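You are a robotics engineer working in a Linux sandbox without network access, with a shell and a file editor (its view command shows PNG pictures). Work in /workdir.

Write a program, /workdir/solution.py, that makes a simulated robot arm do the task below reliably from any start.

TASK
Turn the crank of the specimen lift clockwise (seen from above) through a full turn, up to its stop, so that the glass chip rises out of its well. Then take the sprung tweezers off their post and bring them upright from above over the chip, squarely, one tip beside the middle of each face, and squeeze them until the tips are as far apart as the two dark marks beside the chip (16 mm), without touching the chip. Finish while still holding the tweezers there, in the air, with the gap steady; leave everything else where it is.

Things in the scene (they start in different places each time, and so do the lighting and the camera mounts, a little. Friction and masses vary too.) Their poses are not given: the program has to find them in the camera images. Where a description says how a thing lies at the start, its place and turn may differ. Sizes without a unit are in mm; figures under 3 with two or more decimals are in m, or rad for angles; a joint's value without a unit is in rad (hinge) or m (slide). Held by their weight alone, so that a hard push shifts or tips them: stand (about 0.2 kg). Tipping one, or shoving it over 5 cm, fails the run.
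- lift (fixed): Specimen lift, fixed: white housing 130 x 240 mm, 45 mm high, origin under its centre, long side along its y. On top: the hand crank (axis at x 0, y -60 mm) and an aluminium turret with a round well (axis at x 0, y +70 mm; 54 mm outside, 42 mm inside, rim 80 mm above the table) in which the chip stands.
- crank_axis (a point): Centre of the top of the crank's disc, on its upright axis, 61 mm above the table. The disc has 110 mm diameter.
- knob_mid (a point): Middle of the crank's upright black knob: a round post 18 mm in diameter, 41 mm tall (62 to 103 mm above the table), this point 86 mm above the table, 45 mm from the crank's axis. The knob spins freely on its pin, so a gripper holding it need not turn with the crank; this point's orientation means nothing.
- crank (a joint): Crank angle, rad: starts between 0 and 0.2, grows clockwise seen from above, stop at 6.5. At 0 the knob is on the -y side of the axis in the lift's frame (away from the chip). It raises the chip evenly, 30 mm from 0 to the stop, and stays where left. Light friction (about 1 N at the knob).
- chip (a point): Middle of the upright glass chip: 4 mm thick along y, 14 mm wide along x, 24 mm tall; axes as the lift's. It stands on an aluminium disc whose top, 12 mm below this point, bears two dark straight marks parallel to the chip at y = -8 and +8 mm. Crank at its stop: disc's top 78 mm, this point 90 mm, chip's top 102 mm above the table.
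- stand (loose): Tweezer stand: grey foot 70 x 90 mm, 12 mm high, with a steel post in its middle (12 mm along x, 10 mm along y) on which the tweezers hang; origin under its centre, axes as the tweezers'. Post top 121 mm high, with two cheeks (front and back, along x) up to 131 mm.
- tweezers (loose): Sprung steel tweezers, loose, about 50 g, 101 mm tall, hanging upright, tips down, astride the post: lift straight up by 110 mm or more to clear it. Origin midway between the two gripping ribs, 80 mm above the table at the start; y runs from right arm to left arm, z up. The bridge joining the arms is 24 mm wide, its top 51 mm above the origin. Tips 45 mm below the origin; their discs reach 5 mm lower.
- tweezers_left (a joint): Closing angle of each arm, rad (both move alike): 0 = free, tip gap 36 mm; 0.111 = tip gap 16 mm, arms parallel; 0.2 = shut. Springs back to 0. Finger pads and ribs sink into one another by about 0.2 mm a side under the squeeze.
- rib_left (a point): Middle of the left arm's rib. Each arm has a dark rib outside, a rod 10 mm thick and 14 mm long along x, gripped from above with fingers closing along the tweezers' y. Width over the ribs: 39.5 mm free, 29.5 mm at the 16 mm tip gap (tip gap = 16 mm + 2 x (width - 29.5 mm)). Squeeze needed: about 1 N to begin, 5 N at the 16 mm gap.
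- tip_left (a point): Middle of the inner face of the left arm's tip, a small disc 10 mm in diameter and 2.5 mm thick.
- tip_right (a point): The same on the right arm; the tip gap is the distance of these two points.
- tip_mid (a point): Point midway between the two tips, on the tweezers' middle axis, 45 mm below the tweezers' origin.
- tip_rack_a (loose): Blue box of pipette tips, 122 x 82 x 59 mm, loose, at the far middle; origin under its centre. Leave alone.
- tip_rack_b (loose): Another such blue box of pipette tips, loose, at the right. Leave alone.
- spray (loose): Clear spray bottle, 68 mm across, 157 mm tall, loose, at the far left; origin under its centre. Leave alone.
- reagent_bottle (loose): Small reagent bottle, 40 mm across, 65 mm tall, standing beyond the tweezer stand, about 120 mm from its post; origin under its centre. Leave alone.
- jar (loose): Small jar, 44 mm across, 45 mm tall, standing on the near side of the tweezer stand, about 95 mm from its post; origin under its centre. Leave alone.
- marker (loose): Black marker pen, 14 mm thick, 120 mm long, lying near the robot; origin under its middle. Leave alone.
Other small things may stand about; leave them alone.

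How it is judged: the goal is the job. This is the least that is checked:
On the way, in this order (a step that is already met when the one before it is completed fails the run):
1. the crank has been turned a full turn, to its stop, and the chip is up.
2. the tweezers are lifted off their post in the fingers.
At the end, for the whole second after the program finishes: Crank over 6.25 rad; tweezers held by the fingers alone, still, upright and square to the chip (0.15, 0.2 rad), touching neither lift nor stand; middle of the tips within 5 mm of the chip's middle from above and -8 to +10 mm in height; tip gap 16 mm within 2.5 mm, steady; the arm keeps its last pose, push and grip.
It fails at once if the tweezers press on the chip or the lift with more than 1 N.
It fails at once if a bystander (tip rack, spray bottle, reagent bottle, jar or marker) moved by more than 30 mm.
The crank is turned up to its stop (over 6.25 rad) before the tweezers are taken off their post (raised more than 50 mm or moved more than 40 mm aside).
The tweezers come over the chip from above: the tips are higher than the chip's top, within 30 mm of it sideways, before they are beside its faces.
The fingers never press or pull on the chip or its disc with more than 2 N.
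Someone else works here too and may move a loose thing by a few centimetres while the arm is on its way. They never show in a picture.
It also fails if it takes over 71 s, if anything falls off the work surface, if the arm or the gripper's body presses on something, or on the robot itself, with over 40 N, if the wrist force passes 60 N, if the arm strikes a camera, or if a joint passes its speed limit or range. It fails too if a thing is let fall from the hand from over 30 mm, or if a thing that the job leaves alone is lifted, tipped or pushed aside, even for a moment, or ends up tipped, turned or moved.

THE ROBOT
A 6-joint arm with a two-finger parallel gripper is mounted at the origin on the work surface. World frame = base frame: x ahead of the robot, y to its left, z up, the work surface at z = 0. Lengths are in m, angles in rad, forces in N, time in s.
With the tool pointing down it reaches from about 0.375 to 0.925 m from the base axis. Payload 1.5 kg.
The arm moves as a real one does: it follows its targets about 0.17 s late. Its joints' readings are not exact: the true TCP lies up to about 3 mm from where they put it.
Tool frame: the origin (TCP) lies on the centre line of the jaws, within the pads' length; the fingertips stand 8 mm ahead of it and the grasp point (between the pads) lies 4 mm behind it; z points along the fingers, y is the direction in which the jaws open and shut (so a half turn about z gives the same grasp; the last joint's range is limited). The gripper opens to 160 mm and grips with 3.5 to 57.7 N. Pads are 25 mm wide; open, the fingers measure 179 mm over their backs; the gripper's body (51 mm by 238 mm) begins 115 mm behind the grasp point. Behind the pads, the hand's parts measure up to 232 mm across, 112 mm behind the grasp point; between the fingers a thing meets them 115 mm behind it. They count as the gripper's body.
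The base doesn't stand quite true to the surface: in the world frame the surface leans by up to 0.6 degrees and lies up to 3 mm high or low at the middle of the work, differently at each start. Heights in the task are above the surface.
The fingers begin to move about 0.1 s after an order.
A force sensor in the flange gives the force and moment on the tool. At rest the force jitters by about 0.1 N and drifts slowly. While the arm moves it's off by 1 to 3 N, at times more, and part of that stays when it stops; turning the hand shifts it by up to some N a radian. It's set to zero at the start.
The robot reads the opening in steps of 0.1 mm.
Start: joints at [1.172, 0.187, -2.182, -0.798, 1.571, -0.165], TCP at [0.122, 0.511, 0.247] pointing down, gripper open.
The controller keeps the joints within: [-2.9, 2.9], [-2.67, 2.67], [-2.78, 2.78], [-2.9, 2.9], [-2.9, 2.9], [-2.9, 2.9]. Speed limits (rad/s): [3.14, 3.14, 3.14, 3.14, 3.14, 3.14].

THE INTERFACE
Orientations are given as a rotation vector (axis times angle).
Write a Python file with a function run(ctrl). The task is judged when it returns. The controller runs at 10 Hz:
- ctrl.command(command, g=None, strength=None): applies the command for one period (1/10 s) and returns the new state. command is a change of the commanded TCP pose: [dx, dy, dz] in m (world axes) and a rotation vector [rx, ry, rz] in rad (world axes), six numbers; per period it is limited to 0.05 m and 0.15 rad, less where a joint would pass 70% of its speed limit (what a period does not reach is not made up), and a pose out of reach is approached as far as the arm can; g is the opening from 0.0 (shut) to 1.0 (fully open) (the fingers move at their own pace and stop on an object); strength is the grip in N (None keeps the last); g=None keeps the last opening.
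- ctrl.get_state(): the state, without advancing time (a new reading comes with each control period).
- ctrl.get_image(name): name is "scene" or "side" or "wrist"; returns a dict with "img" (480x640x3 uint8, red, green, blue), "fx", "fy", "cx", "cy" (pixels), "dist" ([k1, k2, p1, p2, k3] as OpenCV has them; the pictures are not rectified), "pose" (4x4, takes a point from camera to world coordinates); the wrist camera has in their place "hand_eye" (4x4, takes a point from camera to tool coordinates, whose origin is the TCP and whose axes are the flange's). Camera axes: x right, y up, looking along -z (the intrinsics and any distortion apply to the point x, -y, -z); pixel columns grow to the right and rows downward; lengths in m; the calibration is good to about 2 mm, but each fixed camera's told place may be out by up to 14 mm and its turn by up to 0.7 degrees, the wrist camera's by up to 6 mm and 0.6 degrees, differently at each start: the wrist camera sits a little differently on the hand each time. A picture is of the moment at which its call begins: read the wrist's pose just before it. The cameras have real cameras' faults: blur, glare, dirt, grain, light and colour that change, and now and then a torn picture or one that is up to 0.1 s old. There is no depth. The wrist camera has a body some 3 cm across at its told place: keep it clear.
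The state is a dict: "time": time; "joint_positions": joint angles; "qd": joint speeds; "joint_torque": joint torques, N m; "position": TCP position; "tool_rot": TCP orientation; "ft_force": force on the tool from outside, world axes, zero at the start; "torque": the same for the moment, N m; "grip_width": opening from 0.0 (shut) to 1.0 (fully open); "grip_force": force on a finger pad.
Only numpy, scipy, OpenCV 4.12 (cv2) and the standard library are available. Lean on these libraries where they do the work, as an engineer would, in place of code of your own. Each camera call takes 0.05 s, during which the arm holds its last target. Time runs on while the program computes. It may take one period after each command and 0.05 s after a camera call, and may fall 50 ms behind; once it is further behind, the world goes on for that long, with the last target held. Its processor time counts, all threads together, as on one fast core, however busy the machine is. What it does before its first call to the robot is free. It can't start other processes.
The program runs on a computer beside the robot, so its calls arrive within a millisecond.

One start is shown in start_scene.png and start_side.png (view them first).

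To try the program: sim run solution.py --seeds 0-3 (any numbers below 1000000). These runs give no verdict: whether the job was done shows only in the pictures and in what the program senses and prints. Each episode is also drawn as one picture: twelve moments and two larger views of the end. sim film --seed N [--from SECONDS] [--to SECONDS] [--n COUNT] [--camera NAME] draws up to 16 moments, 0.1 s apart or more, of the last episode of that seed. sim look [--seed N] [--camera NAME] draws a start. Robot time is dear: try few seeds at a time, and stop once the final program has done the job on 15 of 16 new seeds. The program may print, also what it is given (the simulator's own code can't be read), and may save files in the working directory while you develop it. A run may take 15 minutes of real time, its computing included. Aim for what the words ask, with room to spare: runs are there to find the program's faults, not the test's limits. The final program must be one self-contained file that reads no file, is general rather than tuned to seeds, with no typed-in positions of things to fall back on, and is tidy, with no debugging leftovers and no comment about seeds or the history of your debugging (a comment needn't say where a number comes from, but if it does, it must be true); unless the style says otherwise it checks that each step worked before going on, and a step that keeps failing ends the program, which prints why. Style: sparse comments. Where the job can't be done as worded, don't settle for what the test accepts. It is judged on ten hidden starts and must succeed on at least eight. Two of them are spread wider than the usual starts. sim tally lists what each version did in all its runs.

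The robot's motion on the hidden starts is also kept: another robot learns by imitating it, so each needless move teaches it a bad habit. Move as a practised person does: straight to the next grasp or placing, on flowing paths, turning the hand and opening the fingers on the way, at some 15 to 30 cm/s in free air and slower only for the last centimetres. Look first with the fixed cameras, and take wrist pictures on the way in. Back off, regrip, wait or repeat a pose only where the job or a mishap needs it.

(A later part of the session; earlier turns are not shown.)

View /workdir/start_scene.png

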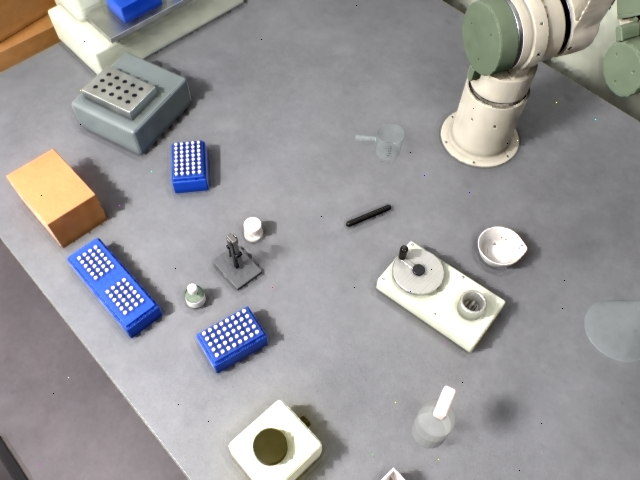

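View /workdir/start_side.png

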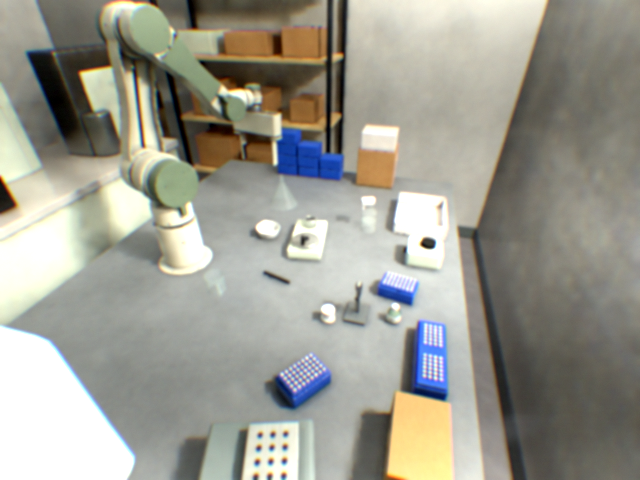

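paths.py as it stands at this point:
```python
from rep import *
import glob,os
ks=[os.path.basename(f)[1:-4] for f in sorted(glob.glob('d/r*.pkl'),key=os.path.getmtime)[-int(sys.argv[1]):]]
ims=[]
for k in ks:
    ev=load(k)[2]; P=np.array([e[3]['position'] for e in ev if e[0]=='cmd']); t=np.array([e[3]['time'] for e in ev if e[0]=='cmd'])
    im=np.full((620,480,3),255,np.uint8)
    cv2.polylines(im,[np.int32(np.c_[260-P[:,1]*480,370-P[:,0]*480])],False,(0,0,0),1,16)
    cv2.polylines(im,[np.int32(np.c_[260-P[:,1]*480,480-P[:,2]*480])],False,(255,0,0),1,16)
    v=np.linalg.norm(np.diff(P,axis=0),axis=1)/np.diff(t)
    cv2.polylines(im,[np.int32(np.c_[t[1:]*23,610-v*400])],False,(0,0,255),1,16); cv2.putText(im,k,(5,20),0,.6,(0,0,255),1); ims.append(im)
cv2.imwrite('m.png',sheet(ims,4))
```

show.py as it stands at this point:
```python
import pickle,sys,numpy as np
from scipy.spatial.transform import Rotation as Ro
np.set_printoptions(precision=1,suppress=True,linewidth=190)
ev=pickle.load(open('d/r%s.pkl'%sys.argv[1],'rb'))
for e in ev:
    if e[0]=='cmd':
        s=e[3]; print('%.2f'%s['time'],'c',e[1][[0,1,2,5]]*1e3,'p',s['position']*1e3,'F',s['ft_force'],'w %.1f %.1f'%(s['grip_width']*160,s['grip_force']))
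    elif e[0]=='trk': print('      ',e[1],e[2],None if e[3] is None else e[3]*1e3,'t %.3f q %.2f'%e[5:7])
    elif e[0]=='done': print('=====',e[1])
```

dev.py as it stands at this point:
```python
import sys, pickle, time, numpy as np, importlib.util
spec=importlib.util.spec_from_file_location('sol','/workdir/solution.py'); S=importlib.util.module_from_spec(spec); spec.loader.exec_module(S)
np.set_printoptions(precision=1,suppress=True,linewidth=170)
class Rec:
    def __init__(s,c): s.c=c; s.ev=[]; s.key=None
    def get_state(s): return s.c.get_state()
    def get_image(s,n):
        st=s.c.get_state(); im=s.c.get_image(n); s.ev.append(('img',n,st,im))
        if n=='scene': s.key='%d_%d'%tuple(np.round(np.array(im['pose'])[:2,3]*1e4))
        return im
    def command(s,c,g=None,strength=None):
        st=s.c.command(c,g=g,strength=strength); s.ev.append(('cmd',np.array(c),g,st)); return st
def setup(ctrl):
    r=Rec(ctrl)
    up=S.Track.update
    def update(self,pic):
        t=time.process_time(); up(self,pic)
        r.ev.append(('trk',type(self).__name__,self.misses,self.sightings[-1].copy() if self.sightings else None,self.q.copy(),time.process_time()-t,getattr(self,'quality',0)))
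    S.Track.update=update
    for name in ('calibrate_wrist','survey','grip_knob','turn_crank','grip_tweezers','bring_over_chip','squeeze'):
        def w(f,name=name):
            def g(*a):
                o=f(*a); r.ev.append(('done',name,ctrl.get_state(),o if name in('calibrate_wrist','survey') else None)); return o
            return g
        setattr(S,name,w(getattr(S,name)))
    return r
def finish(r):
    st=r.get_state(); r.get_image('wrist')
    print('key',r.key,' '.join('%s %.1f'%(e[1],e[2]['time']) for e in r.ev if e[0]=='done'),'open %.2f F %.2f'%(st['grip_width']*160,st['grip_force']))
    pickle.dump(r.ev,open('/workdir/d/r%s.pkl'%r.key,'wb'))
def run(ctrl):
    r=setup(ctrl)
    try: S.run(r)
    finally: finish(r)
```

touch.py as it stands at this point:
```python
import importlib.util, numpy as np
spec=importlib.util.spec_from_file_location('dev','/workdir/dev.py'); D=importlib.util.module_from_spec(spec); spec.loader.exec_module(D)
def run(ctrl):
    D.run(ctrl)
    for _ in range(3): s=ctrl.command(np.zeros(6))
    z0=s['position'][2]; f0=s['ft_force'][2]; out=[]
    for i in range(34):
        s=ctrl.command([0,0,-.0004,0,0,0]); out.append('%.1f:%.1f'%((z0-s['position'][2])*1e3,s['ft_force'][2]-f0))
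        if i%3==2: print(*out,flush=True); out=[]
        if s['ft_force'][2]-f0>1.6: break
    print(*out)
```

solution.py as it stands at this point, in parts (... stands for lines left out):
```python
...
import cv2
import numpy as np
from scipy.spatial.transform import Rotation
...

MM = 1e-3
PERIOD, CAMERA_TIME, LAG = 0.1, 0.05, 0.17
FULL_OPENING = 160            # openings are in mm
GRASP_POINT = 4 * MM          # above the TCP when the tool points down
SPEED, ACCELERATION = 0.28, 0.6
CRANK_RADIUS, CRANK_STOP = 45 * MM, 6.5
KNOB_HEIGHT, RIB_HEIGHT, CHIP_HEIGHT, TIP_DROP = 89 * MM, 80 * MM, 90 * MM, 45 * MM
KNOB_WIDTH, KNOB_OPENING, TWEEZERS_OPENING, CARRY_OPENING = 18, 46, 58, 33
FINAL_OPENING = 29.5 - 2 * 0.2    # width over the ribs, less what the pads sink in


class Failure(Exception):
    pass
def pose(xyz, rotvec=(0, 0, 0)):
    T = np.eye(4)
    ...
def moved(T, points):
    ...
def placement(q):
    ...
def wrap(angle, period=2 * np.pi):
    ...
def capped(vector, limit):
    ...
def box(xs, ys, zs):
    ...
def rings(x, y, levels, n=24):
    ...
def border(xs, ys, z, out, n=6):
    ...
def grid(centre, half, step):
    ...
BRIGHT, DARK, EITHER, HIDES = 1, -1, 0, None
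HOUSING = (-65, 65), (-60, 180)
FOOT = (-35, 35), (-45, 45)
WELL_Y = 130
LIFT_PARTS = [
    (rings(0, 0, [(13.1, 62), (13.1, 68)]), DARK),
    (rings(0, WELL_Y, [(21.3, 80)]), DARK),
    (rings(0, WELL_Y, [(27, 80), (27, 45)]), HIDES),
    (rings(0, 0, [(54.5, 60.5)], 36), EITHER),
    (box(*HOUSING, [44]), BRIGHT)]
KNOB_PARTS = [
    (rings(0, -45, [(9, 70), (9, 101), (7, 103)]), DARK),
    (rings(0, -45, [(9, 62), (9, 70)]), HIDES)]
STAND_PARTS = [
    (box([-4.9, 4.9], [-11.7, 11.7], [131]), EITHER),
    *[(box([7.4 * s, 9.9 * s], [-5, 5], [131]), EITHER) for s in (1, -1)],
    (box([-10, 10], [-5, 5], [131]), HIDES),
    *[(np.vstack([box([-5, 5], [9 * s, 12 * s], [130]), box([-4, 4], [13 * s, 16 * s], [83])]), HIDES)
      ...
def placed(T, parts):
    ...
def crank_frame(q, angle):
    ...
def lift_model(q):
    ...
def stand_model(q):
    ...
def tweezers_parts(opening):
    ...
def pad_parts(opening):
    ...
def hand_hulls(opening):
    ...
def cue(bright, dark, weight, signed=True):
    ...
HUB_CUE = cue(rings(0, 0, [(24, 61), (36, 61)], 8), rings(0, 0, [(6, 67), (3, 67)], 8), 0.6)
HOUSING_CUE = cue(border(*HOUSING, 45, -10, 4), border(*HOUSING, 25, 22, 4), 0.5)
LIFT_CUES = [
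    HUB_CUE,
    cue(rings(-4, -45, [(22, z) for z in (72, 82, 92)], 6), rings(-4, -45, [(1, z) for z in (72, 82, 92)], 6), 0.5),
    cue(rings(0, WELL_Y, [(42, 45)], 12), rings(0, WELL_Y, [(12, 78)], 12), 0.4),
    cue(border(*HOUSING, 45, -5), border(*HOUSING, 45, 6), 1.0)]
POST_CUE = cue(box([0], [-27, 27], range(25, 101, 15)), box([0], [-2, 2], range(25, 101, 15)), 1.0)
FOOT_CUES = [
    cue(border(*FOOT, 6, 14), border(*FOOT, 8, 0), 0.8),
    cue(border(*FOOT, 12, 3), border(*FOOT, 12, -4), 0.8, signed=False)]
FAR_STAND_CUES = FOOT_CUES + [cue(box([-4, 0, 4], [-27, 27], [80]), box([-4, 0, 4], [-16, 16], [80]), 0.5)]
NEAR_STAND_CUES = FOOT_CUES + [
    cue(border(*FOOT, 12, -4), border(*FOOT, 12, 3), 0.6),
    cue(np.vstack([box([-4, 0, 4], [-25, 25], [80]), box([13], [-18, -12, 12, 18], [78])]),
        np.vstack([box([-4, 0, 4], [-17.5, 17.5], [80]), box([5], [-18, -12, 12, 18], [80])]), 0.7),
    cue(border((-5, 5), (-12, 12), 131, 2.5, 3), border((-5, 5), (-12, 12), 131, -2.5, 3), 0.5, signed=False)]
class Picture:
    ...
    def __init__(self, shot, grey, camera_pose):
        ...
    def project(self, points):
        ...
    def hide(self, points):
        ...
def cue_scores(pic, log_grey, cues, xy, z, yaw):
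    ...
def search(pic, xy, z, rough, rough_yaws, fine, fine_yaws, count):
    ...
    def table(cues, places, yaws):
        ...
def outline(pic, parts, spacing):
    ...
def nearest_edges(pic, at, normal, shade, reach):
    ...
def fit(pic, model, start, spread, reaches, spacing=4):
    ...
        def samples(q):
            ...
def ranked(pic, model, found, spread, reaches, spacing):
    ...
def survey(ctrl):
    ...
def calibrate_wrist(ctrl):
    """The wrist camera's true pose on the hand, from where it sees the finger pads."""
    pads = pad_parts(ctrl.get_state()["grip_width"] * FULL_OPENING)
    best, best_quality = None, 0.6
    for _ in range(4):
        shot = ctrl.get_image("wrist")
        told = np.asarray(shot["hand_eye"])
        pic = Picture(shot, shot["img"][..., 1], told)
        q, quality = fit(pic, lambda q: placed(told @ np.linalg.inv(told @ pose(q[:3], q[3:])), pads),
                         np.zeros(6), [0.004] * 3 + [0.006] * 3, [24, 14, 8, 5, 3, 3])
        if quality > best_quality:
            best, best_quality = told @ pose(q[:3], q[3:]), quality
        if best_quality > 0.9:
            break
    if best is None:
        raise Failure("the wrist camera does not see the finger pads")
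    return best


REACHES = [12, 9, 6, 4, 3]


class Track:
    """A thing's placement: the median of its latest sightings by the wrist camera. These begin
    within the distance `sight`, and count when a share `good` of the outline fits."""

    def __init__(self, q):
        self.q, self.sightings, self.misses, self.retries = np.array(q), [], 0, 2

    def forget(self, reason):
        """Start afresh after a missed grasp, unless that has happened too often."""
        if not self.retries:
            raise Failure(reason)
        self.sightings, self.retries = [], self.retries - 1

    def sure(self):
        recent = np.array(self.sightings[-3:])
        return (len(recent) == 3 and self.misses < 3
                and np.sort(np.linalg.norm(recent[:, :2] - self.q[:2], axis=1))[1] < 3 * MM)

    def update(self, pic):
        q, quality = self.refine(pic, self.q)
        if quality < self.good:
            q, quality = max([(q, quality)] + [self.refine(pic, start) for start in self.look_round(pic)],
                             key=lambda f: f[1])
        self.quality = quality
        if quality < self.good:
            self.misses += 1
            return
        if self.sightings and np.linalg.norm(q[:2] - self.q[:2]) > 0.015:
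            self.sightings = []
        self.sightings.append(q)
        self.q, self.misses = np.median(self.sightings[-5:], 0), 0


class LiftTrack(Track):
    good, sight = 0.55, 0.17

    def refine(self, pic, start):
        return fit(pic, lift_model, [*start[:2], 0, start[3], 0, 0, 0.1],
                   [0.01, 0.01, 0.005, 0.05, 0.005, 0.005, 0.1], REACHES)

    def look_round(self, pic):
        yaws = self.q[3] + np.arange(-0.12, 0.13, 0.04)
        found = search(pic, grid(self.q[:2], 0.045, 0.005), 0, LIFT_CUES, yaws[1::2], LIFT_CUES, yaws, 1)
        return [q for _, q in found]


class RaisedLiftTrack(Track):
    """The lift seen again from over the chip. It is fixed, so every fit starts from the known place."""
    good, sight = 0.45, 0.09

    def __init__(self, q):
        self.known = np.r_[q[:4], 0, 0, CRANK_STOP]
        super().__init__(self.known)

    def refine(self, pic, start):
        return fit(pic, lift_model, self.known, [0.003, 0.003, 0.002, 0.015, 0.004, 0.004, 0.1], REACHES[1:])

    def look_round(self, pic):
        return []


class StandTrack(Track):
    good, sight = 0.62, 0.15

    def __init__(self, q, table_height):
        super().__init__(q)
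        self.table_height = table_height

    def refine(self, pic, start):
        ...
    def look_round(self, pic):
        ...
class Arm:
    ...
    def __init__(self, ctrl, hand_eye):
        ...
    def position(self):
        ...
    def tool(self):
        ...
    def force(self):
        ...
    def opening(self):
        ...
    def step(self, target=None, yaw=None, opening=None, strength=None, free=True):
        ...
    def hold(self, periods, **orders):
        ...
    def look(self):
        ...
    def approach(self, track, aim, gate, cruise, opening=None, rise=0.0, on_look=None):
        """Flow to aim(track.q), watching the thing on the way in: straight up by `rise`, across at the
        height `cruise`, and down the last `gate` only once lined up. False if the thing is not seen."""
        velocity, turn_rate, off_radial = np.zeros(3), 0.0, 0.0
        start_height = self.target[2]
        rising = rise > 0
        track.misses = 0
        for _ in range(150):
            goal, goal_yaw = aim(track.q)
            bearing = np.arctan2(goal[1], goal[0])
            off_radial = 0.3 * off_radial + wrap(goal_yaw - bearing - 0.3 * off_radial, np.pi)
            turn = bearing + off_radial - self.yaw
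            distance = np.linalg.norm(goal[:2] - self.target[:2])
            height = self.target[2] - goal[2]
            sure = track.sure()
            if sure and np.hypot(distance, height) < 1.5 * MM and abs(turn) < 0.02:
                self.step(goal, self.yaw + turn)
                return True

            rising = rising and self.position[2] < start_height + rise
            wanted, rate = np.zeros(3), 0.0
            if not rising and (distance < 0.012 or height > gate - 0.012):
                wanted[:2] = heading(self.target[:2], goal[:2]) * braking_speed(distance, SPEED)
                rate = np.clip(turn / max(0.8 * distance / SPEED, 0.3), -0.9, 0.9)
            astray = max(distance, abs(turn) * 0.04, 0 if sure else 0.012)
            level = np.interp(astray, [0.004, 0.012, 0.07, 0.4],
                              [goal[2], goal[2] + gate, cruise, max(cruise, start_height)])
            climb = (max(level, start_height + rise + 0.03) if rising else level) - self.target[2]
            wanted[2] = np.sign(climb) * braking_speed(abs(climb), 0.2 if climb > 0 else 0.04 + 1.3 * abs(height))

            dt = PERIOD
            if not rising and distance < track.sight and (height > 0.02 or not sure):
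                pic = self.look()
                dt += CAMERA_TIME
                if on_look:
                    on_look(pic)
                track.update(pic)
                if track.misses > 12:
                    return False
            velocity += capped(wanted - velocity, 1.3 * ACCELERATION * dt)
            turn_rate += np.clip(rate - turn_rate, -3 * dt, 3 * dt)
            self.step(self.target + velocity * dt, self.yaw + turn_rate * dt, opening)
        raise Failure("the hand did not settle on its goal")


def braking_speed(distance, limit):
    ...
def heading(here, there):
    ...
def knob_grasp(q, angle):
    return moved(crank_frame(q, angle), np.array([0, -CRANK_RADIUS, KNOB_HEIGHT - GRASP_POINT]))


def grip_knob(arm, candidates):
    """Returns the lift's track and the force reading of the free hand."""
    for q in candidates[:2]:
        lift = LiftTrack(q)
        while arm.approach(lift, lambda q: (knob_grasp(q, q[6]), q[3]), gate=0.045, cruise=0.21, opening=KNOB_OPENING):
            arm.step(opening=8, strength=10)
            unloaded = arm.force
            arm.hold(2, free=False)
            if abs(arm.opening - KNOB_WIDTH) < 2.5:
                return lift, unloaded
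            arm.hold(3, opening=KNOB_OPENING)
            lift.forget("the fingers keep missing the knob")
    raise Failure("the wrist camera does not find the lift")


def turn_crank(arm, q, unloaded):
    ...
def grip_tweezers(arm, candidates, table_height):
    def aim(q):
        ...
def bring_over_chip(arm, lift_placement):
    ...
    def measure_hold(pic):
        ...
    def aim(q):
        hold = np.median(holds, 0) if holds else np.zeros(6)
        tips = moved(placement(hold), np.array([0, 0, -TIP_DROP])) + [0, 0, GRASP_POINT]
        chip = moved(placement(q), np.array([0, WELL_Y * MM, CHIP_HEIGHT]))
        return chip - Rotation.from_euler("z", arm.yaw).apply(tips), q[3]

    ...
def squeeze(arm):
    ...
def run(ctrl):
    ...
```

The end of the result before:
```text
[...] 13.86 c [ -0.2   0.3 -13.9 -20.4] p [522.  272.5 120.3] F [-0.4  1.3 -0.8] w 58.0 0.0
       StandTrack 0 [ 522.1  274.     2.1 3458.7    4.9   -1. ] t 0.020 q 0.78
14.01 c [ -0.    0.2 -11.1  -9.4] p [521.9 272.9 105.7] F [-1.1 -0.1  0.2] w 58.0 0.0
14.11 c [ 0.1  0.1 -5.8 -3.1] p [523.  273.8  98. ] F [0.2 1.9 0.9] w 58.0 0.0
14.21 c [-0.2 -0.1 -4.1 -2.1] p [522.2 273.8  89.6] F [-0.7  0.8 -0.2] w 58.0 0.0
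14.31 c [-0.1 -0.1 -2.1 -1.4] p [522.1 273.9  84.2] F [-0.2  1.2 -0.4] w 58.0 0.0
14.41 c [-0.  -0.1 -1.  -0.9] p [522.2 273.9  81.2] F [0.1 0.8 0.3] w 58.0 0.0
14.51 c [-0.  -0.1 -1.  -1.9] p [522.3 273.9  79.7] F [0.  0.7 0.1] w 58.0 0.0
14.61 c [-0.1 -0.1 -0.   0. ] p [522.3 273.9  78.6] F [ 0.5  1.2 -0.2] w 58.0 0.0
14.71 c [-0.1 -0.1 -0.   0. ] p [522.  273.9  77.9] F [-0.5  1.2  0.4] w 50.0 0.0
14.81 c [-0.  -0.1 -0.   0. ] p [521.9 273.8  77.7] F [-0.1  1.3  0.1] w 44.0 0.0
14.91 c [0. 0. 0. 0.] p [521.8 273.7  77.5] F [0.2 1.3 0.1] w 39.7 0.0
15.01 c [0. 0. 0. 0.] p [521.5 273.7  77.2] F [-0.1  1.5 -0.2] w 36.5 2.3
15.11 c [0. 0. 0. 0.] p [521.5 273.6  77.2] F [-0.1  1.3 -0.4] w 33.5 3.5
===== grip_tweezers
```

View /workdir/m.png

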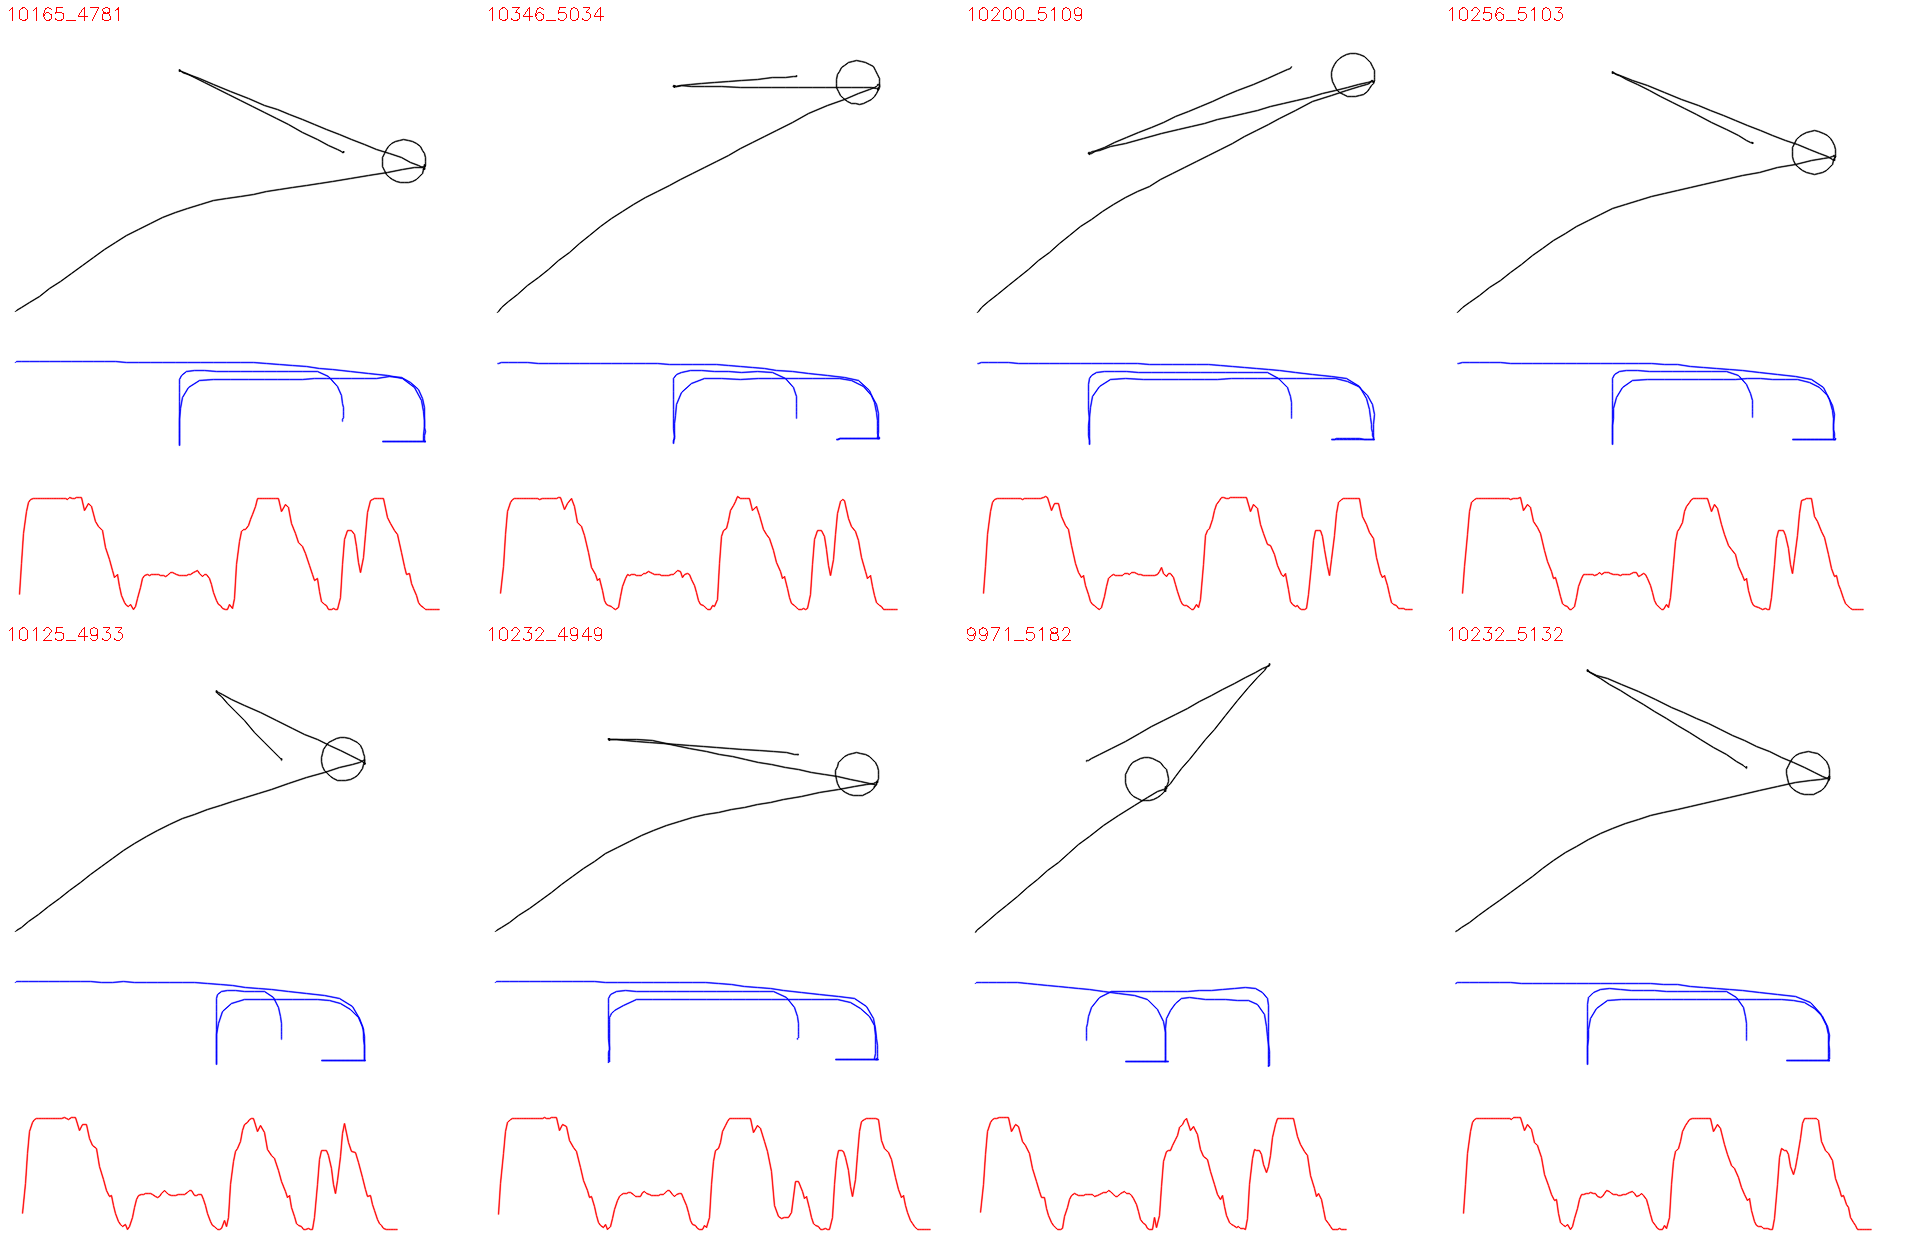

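```bash
cd /workdir; python3 - <<'E'
s=open('solution.py').read()
def rep(a,b):
    global s
    assert s.count(a)==1,a
    s=s.replace(a,b)
rep('''        self.quality = quality
        if quality < self.good:
            self.misses''','''        if quality < self.passable:
            self.misses''')
rep("good, sight = 0.55, 0.17","sight, good, passable = 0.17, 0.6, 0.5")
rep("good, sight = 0.45, 0.09","sight, good, passable = 0.09, 0.45, 0.45")
rep("good, sight = 0.62, 0.15","sight, good, passable = 0.15, 0.66, 0.54")
rep('''within the distance `sight`, and count when a share `good` of the outline fits."""''',
    '''within the distance `sight`. A fit less than `good` starts a search round about, and one less
    than `passable` does not count."""''')
rep("self.misses < 3","self.misses < 2")
rep('"""Start afresh after a missed grasp, unless','"""Start afresh after a mishap, unless')
rep('''            sure = track.sure()
''','''            if height > gate or rising:
                free_force = self.force[2]
            elif track.sightings and self.force[2] > free_force + 10:
                track.forget("the hand keeps meeting something on its way down")
                velocity[:] = 0
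            sure = track.sure()
''')
rep("        start_height = self.target[2]\n","        start_height, free_force = self.target[2], self.force[2]\n")
rep("KNOB_HEIGHT, RIB_HEIGHT, CHIP_HEIGHT, TIP_DROP = 89 * MM, 80 * MM, 90 * MM, 45 * MM",
    "KNOB_GRIP_HEIGHT, RIB_HEIGHT, TIP_HEIGHT, TIP_DROP = 89 * MM, 80 * MM, 91 * MM, 45 * MM")
s=s.replace("KNOB_HEIGHT","KNOB_GRIP_HEIGHT").replace("CHIP_HEIGHT","TIP_HEIGHT")
rep("arm.approach(lift, lambda q: (knob_grasp(q, q[6]), q[3]), gate=0.045, cruise=0.21, opening=KNOB_OPENING):","arm.approach(lift, aim, gate=0.045, cruise=0.21, opening=KNOB_OPENING):")
rep('''free hand."""
''','''free hand."""
    def aim(q):
        return knob_grasp(q, q[6]), q[3]

''')
open('solution.py','w').write(s)
d=open('dev.py').read()
d=d.replace("t=time.process_time(); up(self,pic)","t=time.process_time(); Q.clear(); up(self,pic); self.quality=max(Q)")
d=d.replace("    up=S.Track.update\n","    up=S.Track.update; Q=[]; f0=S.fit\n    def fit(*a):\n        o=f0(*a); Q.append(o[1]); return o\n    S.fit=fit\n")
open('dev.py','w').write(d)
E
cat > nudge.py <<'E'
import importlib.util, numpy as np
spec=importlib.util.spec_from_file_location('dev','/workdir/dev.py'); D=importlib.util.module_from_spec(spec); spec.loader.exec_module(D)
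S=D.S
def run(ctrl):
    # believe in (and see) a stand that is elsewhere until the hand is close: the same as the stand being moved then
    init=S.StandTrack.__init__; st={}
    def i2(self,q,h):
        init(self,q,h); rng=np.random.default_rng(int(abs(q[0])*1e4)); a=rng.uniform(0,6.28)
        st['d']=np.r_[.045*np.cos(a),.045*np.sin(a),0,.2,0,0]; st['z']=rng.choice([.2,.17]); st['on']=True; self.q=self.q+st['d']; print('shift',st['d']*1e3,st['z'])
    S.StandTrack.__init__=i2
    def up(self,pic):
        if st['on'] and ctrl.get_state()['position'][2]>st['z']: self.sightings.append(self.q.copy()); return
        st['on']=False; S.Track.update(self,pic)
    S.StandTrack.update=up
    D.run(ctrl)
E
sim run nudge.py --seeds 100-103 | grep -v drawn; python3 summ.py 4; python3 paths.py 4
```

View /workdir/m.png

```text
seed 100: ran (19.32 s, 0.62 s of it while the program computed)
  peaks (forces smoothed over 0.04 s; joint_speed as a share of its limit): {'wrist_N': 13.0, 'joint_speed': 0.36}
  printed:
    shift [-43.4 -11.8   0.  200.    0.    0. ] 0.2
    key 10476_5023 calibrate_wrist 0.1 survey 0.7 grip_knob 4.1 turn_crank 8.4 grip_tweezers 13.1 bring_over_chip 17.1 squeeze 18.0 open 29.22 F 5.02
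seed 101: ran (21.25 s, 0.65 s of it while the program computed)
  peaks (forces smoothed over 0.04 s; joint_speed as a share of its limit): {'wrist_N': 18.0, 'joint_speed': 0.26}
  printed:
    shift [ 31.5  32.1   0.  200.    0.    0. ] 0.17
    key 10306_5313 calibrate_wrist 0.1 survey 0.8 grip_knob 5.9 turn_crank 10.1 grip_tweezers 15.8 bring_over_chip 19.0 squeeze 19.9 open 29.22 F 5.02
seed 102: ran (19.43 s, 0.63 s of it while the program computed)
  peaks (forces smoothed over 0.04 s; joint_speed as a share of its limit): {'wrist_N': 24.77, 'joint_speed': 0.26}
  printed:
    shift [ -0.9  45.    0.  200.    0.    0. ] 0.17
    key 10334_4726 calibrate_wrist 0.1 survey 0.7 grip_knob 4.4 turn_crank 8.8 grip_tweezers 13.5 bring_over_chip 17.2 squeeze 18.1 open 29.22 F 5.24
seed 103: ran (22.95 s, 0.65 s of it while the program computed)
  peaks (forces smoothed over 0.04 s; joint_speed as a share of its limit): {'wrist_N': 14.75, 'joint_speed': 0.24}
  printed:
    shift [-40.1 -20.4   0.  200.    0.    0. ] 0.17
    key 9971_4972 calibrate_wrist 0.1 survey 0.8 grip_knob 6.1 turn_crank 10.3 grip_tweezers 16.7 bring_over_chip 20.7 squeeze 21.6 open 29.22 F 5.02
4 run
## 10476_5023 T 18.0
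   survey q 61 70 70 74 79 76 76 77 85 | est [ 463.8  224.    -3.1 -325.4    0.3   -1.1  -18.4] sd [0.4 0.4 0.5 2.3]
   turn_c q 89 91 91 85 87 86 90 93 88 85 | est [ 676.8 -145.2   -3.4  285.8    0.8   -0.4] sd [0.2 0.1 0.2 3.4]
   grip_t q 70 73 69 71 58 59 | est [ 462.6  224.    -3.8 -327.4    0.3   -0.9 6474.3] sd [0.3 0.1 0.5 5.1]
   scene err [ 1.3 -0.6] stand resid [2.3 4. ] crank F [ 9.   8.1 10.3] 43 max dt 0.24
   hold [-0.8  0.1 -0.6 -0.1 -1.  -8.1] 0.81 TIP [-1.7  0.6 -1.2] 0.71 crank 6.46 open 29.2
## 10306_5313 T 19.9
   survey q 81 82 81 82 77 72 66 65 72 | est [ 466.3 -321.6   -4.5   59.6   -1.9   -2.2   69.8] sd [0.8 0.3 1.4 1.9]
   turn_c q 89 77 77 78 78 84 91 90 88 91 82 79 | est [ 577.8   63.5   -3.5 2885.6   -2.4   -4.1] sd [0.1 0.1 0.4 1.9]
   grip_t q 71 76 80 71 72 74 | est [ 464.9 -322.7   -5.4   49.2    1.2   -0.9 6478.9] sd [0.  0.1 0.2 5.2]
   scene err [-9.1  1.1] stand resid [ 1.8 -1. ] crank F [ 8.9  7.7 11.8] 42 max dt 0.24
   hold [ -0.7   0.2  -0.2  -0.2  16.  -10.5] 0.83 TIP [-0.4  1.2 -0.6] 0.77 crank 6.48 open 29.2
## 10334_4726 T 18.1
   survey q 67 81 79 83 84 82 80 79 76 70 | est [ 490.1  125.9   -4.5 -144.3    0.4   -0.9   -1. ] sd [0.2 0.2 0.4 1. ]
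   turn_c q 76 76 68 74 65 68 74 68 75 64 62 | est [ 590.3 -145.9   -5.  3003.1    0.5   -1.1] sd [0.1 0.2 0.2 4.5]
   grip_t q 84 76 80 80 76 74 | est [ 489.6  125.7   -5.1 -143.2    0.2   -0.7 6490.1] sd [0.1 0.2 0.7 0.5]
   scene err [ 4.2 -2.5] stand resid [-0.2 -8.2] crank F [13.7  7.6 16.2] 44 max dt 0.24
   hold [-0.9  0.2  0.6  1.6 35.  -2.7] 0.75 TIP [-0.5  0.1 -1.6] 0.68 crank 6.48 open 29.2
## 9971_4972 T 21.6
   survey q 78 74 65 62 67 66 65 70 77 | est [ 503.4 -353.3   -5.4  245.6    0.3   -3.4   97. ] sd [0.2 0.1 0.2 1.3]
   turn_c q 90 91 90 89 90 88 90 92 91 89 86 86 | est [ 543.9  269.4   -5.4 3183.4    0.3   -4.7] sd [0.2 0.2 0.6 2.7]
   grip_t q 74 78 73 72 73 75 | est [ 502.6 -353.6   -5.1  239.3    0.7   -1.1 6466.5] sd [0.1 0.3 0.2 3.7]
   scene err [-1.8  6.6] stand resid [-1.6  5.6] crank F [8.1 7.6 9.3] 42 max dt 0.24
   hold [-1.1  0.1  0.5 -0.5  4.2 -6.9] 0.62 TIP [-0.8  0.2 -1.1] 0.66 crank 6.46 open 29.2
```

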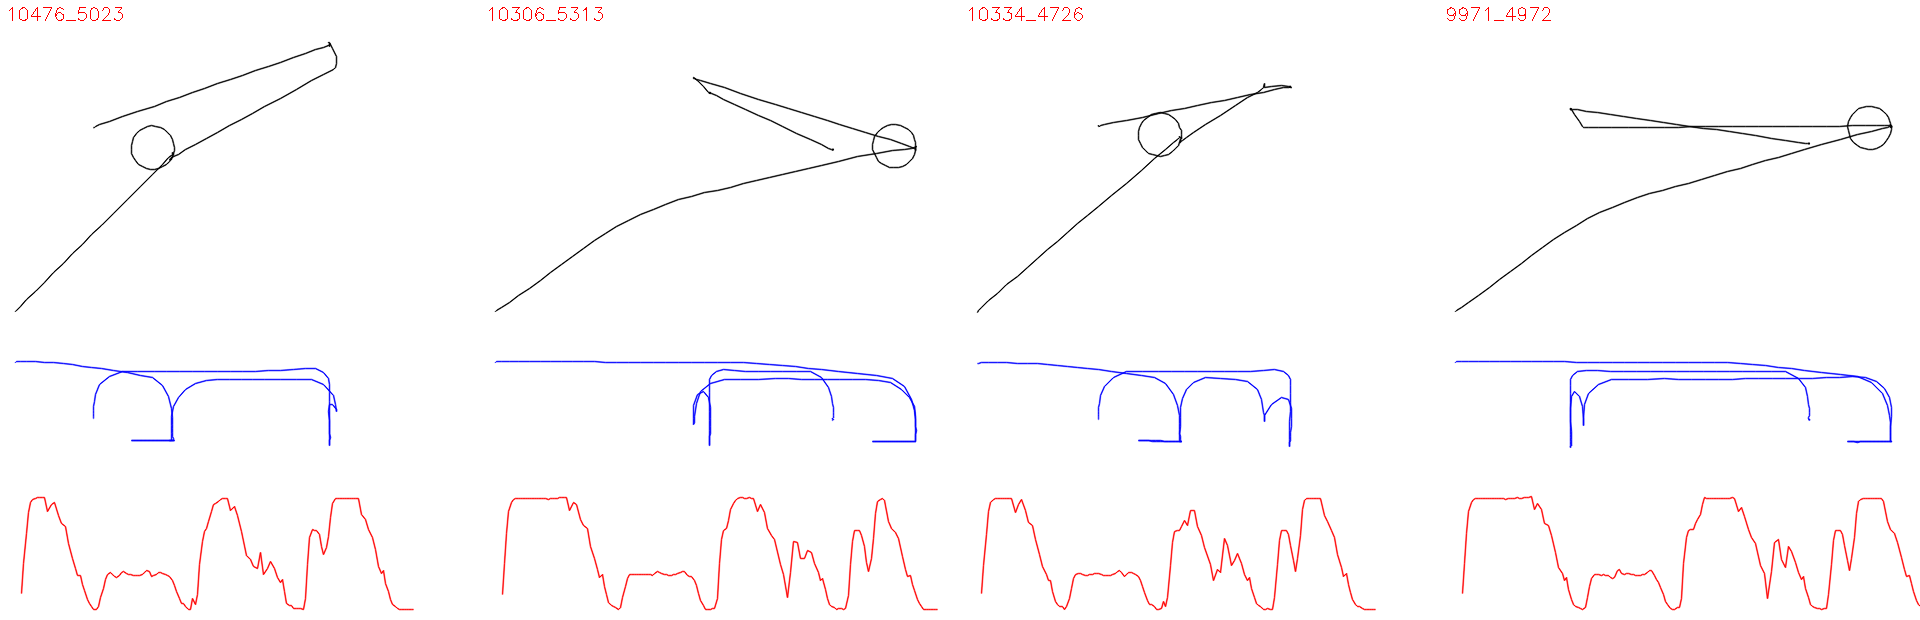

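```bash
cd /workdir; python3 show.py 10334_4726 | awk '/= turn_c/,/= grip_tw/' | tail -42;  python3 show.py 10334_4726 | awk '/= grip_kn/,/= turn_c/' | tail -9; python3 show.py 10334_4726 | tail -12
```

```text
9.64 c [ 11.3 -17.6  11.6  32.6] p [484.8  70.1 188.2] F [-0.   1.5  2.1] w 58.0 0.0
9.74 c [ 13.5 -20.9   4.8  29.8] p [494.4  56.  202.7] F [0.  1.  0.6] w 58.0 0.0
9.89 c [ 22.8 -35.2  -4.3  41.5] p [510.7  31.2 213.9] F [-1.1  1.2  0.8] w 58.0 0.0
10.04 c [ 19.8 -30.6  -1.1  34.7] p [530.4  -0.5 212.5] F [-0.9  1.7 -0.2] w 58.0 0.0
10.19 c [ 15.7 -24.3  -6.   17.4] p [550.3 -31.8 210.2] F [-0.4  0.8  0.3] w 58.0 0.0
10.34 c [ 11.5 -17.7 -19.7   8.7] p [567.  -57.8 204.9] F [-0.7 -0.1 -0.2] w 58.0 0.0
10.49 c [  4.9  -7.5 -20.1   4.3] p [578.5 -77.1 188. ] F [-0.3 -0.6  0.2] w 58.0 0.0
10.64 c [  1.3  -1.9 -23.3   2.2] p [584.8 -87.2 167.8] F [-1.  -0.6  0.2] w 58.0 0.0
       StandTrack 0 [ 588.4 -143.1   -5.  3009.7    0.7   -0.1] t 0.147 q 0.76
10.88 c [  0.4  -0.5 -18.7   1.1] p [588.4 -91.2 141.1] F [-0.5  0.7  0.8] w 58.0 0.0
       StandTrack 0 [ 588.5 -143.1   -4.4 3010.5    0.1   -1.1] t 0.020 q 0.76
11.03 c [ 0.4 -0.5 -1.2  0. ] p [596.5 -93.  134. ] F [-3.4  6.3 25.4] w 57.9 11.9
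       StandTrack 0 [ 589.6 -145.2   -5.1 3002.8    0.5   -0.1] t 0.020 q 0.68
11.18 c [-1.7  0.1 17.3  0. ] p [588.5 -92.4 121.1] F [ 0.3  1.2 -2.7] w 58.0 0.0
       StandTrack 0 [ 590.  -146.1   -4.7 3001.3    1.4    0.6] t 0.020 q 0.74
11.33 c [  0.2 -16.7  23.3 -67.5] p [589.6 -93.5 135.1] F [ 0.5  2.9 -0.2] w 58.0 0.0
       StandTrack 0 [ 590.  -146.2   -5.6 2998.3   -0.3   -0.2] t 0.144 q 0.66
11.48 c [  0.1 -22.1  10.2 -83.2] p [ 591.5 -106.9  158.1] F [0.5 2.2 2.4] w 58.0 0.0
       StandTrack 0 [ 590.3 -145.8   -4.6 2999.5    0.5    0.3] t 0.019 q 0.69
11.63 c [ -0.3 -14.8  -5.8 -42. ] p [ 591.7 -127.3  171.1] F [0.4 0.4 2.1] w 58.0 0.0
       StandTrack 0 [ 590.3 -145.9   -4.8 3001.6    0.5   -0.2] t 0.019 q 0.74
11.78 c [ -0.4  -3.8 -19.5 -21.4] p [ 590.  -143.5  167.4] F [-0.  -0.9  0.5] w 58.0 0.0
       StandTrack 0 [ 590.3 -145.7   -5.  3001.5   -0.    -0.7] t 0.019 q 0.69
11.93 c [ -0.    3.2 -20.8 -10.3] p [ 589.  -149.7  149.8] F [-0.6 -0.3 -1.6] w 58.0 0.0
       StandTrack 0 [ 590.3 -145.9   -5.1 3003.1    0.5   -1.1] t 0.019 q 0.76
12.08 c [  0.4   0.8 -16.7  -5.1] p [ 587.7 -149.   128.6] F [-1.1  0.8 -1.2] w 58.0 0.0
       StandTrack 0 [ 590.5 -146.2   -4.5 3010.8    2.1   -1.9] t 0.147 q 0.64
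12.23 c [  0.6   0.5 -13.5  -2.5] p [ 588.  -148.   111.1] F [-0.7 -0.2 -1.4] w 58.0 0.0
       StandTrack 0 [ 590.3 -145.7   -5.  3011.5    0.9   -2.5] t 0.151 q 0.62
12.38 c [  0.5   0.4 -10.8  -1.2] p [ 589.5 -147.2   98. ] F [ 0.1  0.1 -0.5] w 58.0 0.0
12.48 c [ 0.2  0.3 -5.8  0.1] p [ 591.  -146.8   90.8] F [1.  0.2 1.1] w 58.0 0.0
12.58 c [-0.2  0.2 -4.1  0.1] p [ 590.6 -146.2   82.8] F [0.2 0.6 0.1] w 58.0 0.0
12.68 c [-0.1  0.1 -2.1  0. ] p [ 590.6 -145.8   77.6] F [0.3 0.5 0.1] w 58.0 0.0
12.78 c [-0.1 -0.  -1.   0. ] p [ 590.7 -145.7   74.6] F [ 0.2 -0.2  0. ] w 58.0 0.0
12.88 c [-0.1 -0.1 -1.   0.1] p [ 590.9 -145.7   73. ] F [0.2 0.2 0.3] w 58.0 0.0
12.98 c [-0.2 -0.  -0.   0. ] p [ 590.9 -145.7   72. ] F [0.4 0.2 0. ] w 58.0 0.0
13.08 c [-0.2 -0.  -0.   0. ] p [ 590.6 -145.6   71.2] F [0.5 0.5 0.1] w 50.0 0.0
13.18 c [-0.1 -0.1 -0.1  0. ] p [ 590.5 -145.6   71.1] F [0.3 0.5 0.2] w 44.0 0.0
13.28 c [0. 0. 0. 0.] p [ 590.4 -145.5   70.9] F [0.3 0.7 0.7] w 39.7 1.2
13.38 c [0. 0. 0. 0.] p [ 590.1 -145.4   70.6] F [ 0.2  0.5 -0.1] w 36.5 2.4
13.48 c [0. 0. 0. 0.] p [ 590.  -145.4   70.5] F [ 0.5  0.4 -0.3] w 33.5 3.6
===== grip_tweezers
8.14 c [-1.1  0.3 -0.1  0. ] p [478.1  82.2  80.9] F [ 1.4 -1.8 -0.5] w 17.8 10.0
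8.24 c [-1.1  0.3 -0.   0. ] p [476.8  82.7  80.9] F [ 1.4 -1.4 -0.5] w 17.8 10.0
8.34 c [-1.1  0.4 -0.   0. ] p [475.6  83.1  80.9] F [ 1.5 -1.6  0.2] w 17.8 10.0
8.44 c [-1.1  0.4 -0.   0. ] p [474.7  83.4  81. ] F [ 4.8 -2.2 -3.8] w 17.8 10.0
8.54 c [-1.   0.4 -0.2  0. ] p [474.5  83.4  81.1] F [ 10.8  -3.1 -10.9] w 17.8 10.0
8.64 c [ 4.1 -1.8 -0.4  0. ] p [474.4  83.5  81.2] F [ 14.3  -3.1 -15.5] w 17.8 10.0
8.74 c [0. 0. 0. 0.] p [474.7  83.4  81.1] F [ 6.5 -3.5 -6.4] w 17.8 10.0
8.84 c [0. 0. 0. 0.] p [474.2  85.4  80.6] F [ 0.5  1.2 -0. ] w 30.3 0.0
===== turn_crank
17.18 c [-0.1  0.1 -0.9 -0. ] p [508.8 252.6 128.2] F [ 0.2  0.3 -0.2] w 33.1 3.7
===== bring_over_chip
17.28 c [-0.1  0.  -0.1  0. ] p [508.7 252.8 127.2] F [ 0.5  0.5 -0.4] w 33.1 3.7
17.38 c [-0.1  0.  -0.1  0. ] p [508.4 252.8 126.6] F [ 0.6  0.2 -0.2] w 33.1 3.7
17.48 c [-0.   0.  -0.1  0. ] p [508.3 252.8 126.3] F [ 0.5  0.2 -0.2] w 33.1 3.7
17.58 c [0. 0. 0. 0.] p [508.1 252.8 126.1] F [ 0.5  0.6 -0.5] w 32.2 4.1
17.68 c [0. 0. 0. 0.] p [508.1 252.8 125.9] F [ 0.7  0.4 -0.1] w 31.3 4.4
17.78 c [0. 0. 0. 0.] p [508.  252.8 125.9] F [ 0.4  0.4 -0.6] w 30.3 4.8
17.88 c [0. 0. 0. 0.] p [508.  252.8 125.8] F [ 0.5  0.5 -0.3] w 29.3 5.2
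17.98 c [0. 0. 0. 0.] p [508.  252.8 125.8] F [ 0.2  0.2 -0.3] w 29.2 5.2
18.08 c [0. 0. 0. 0.] p [508.  252.8 125.8] F [ 0.5  0.5 -0.4] w 29.2 5.2
===== squeeze
```

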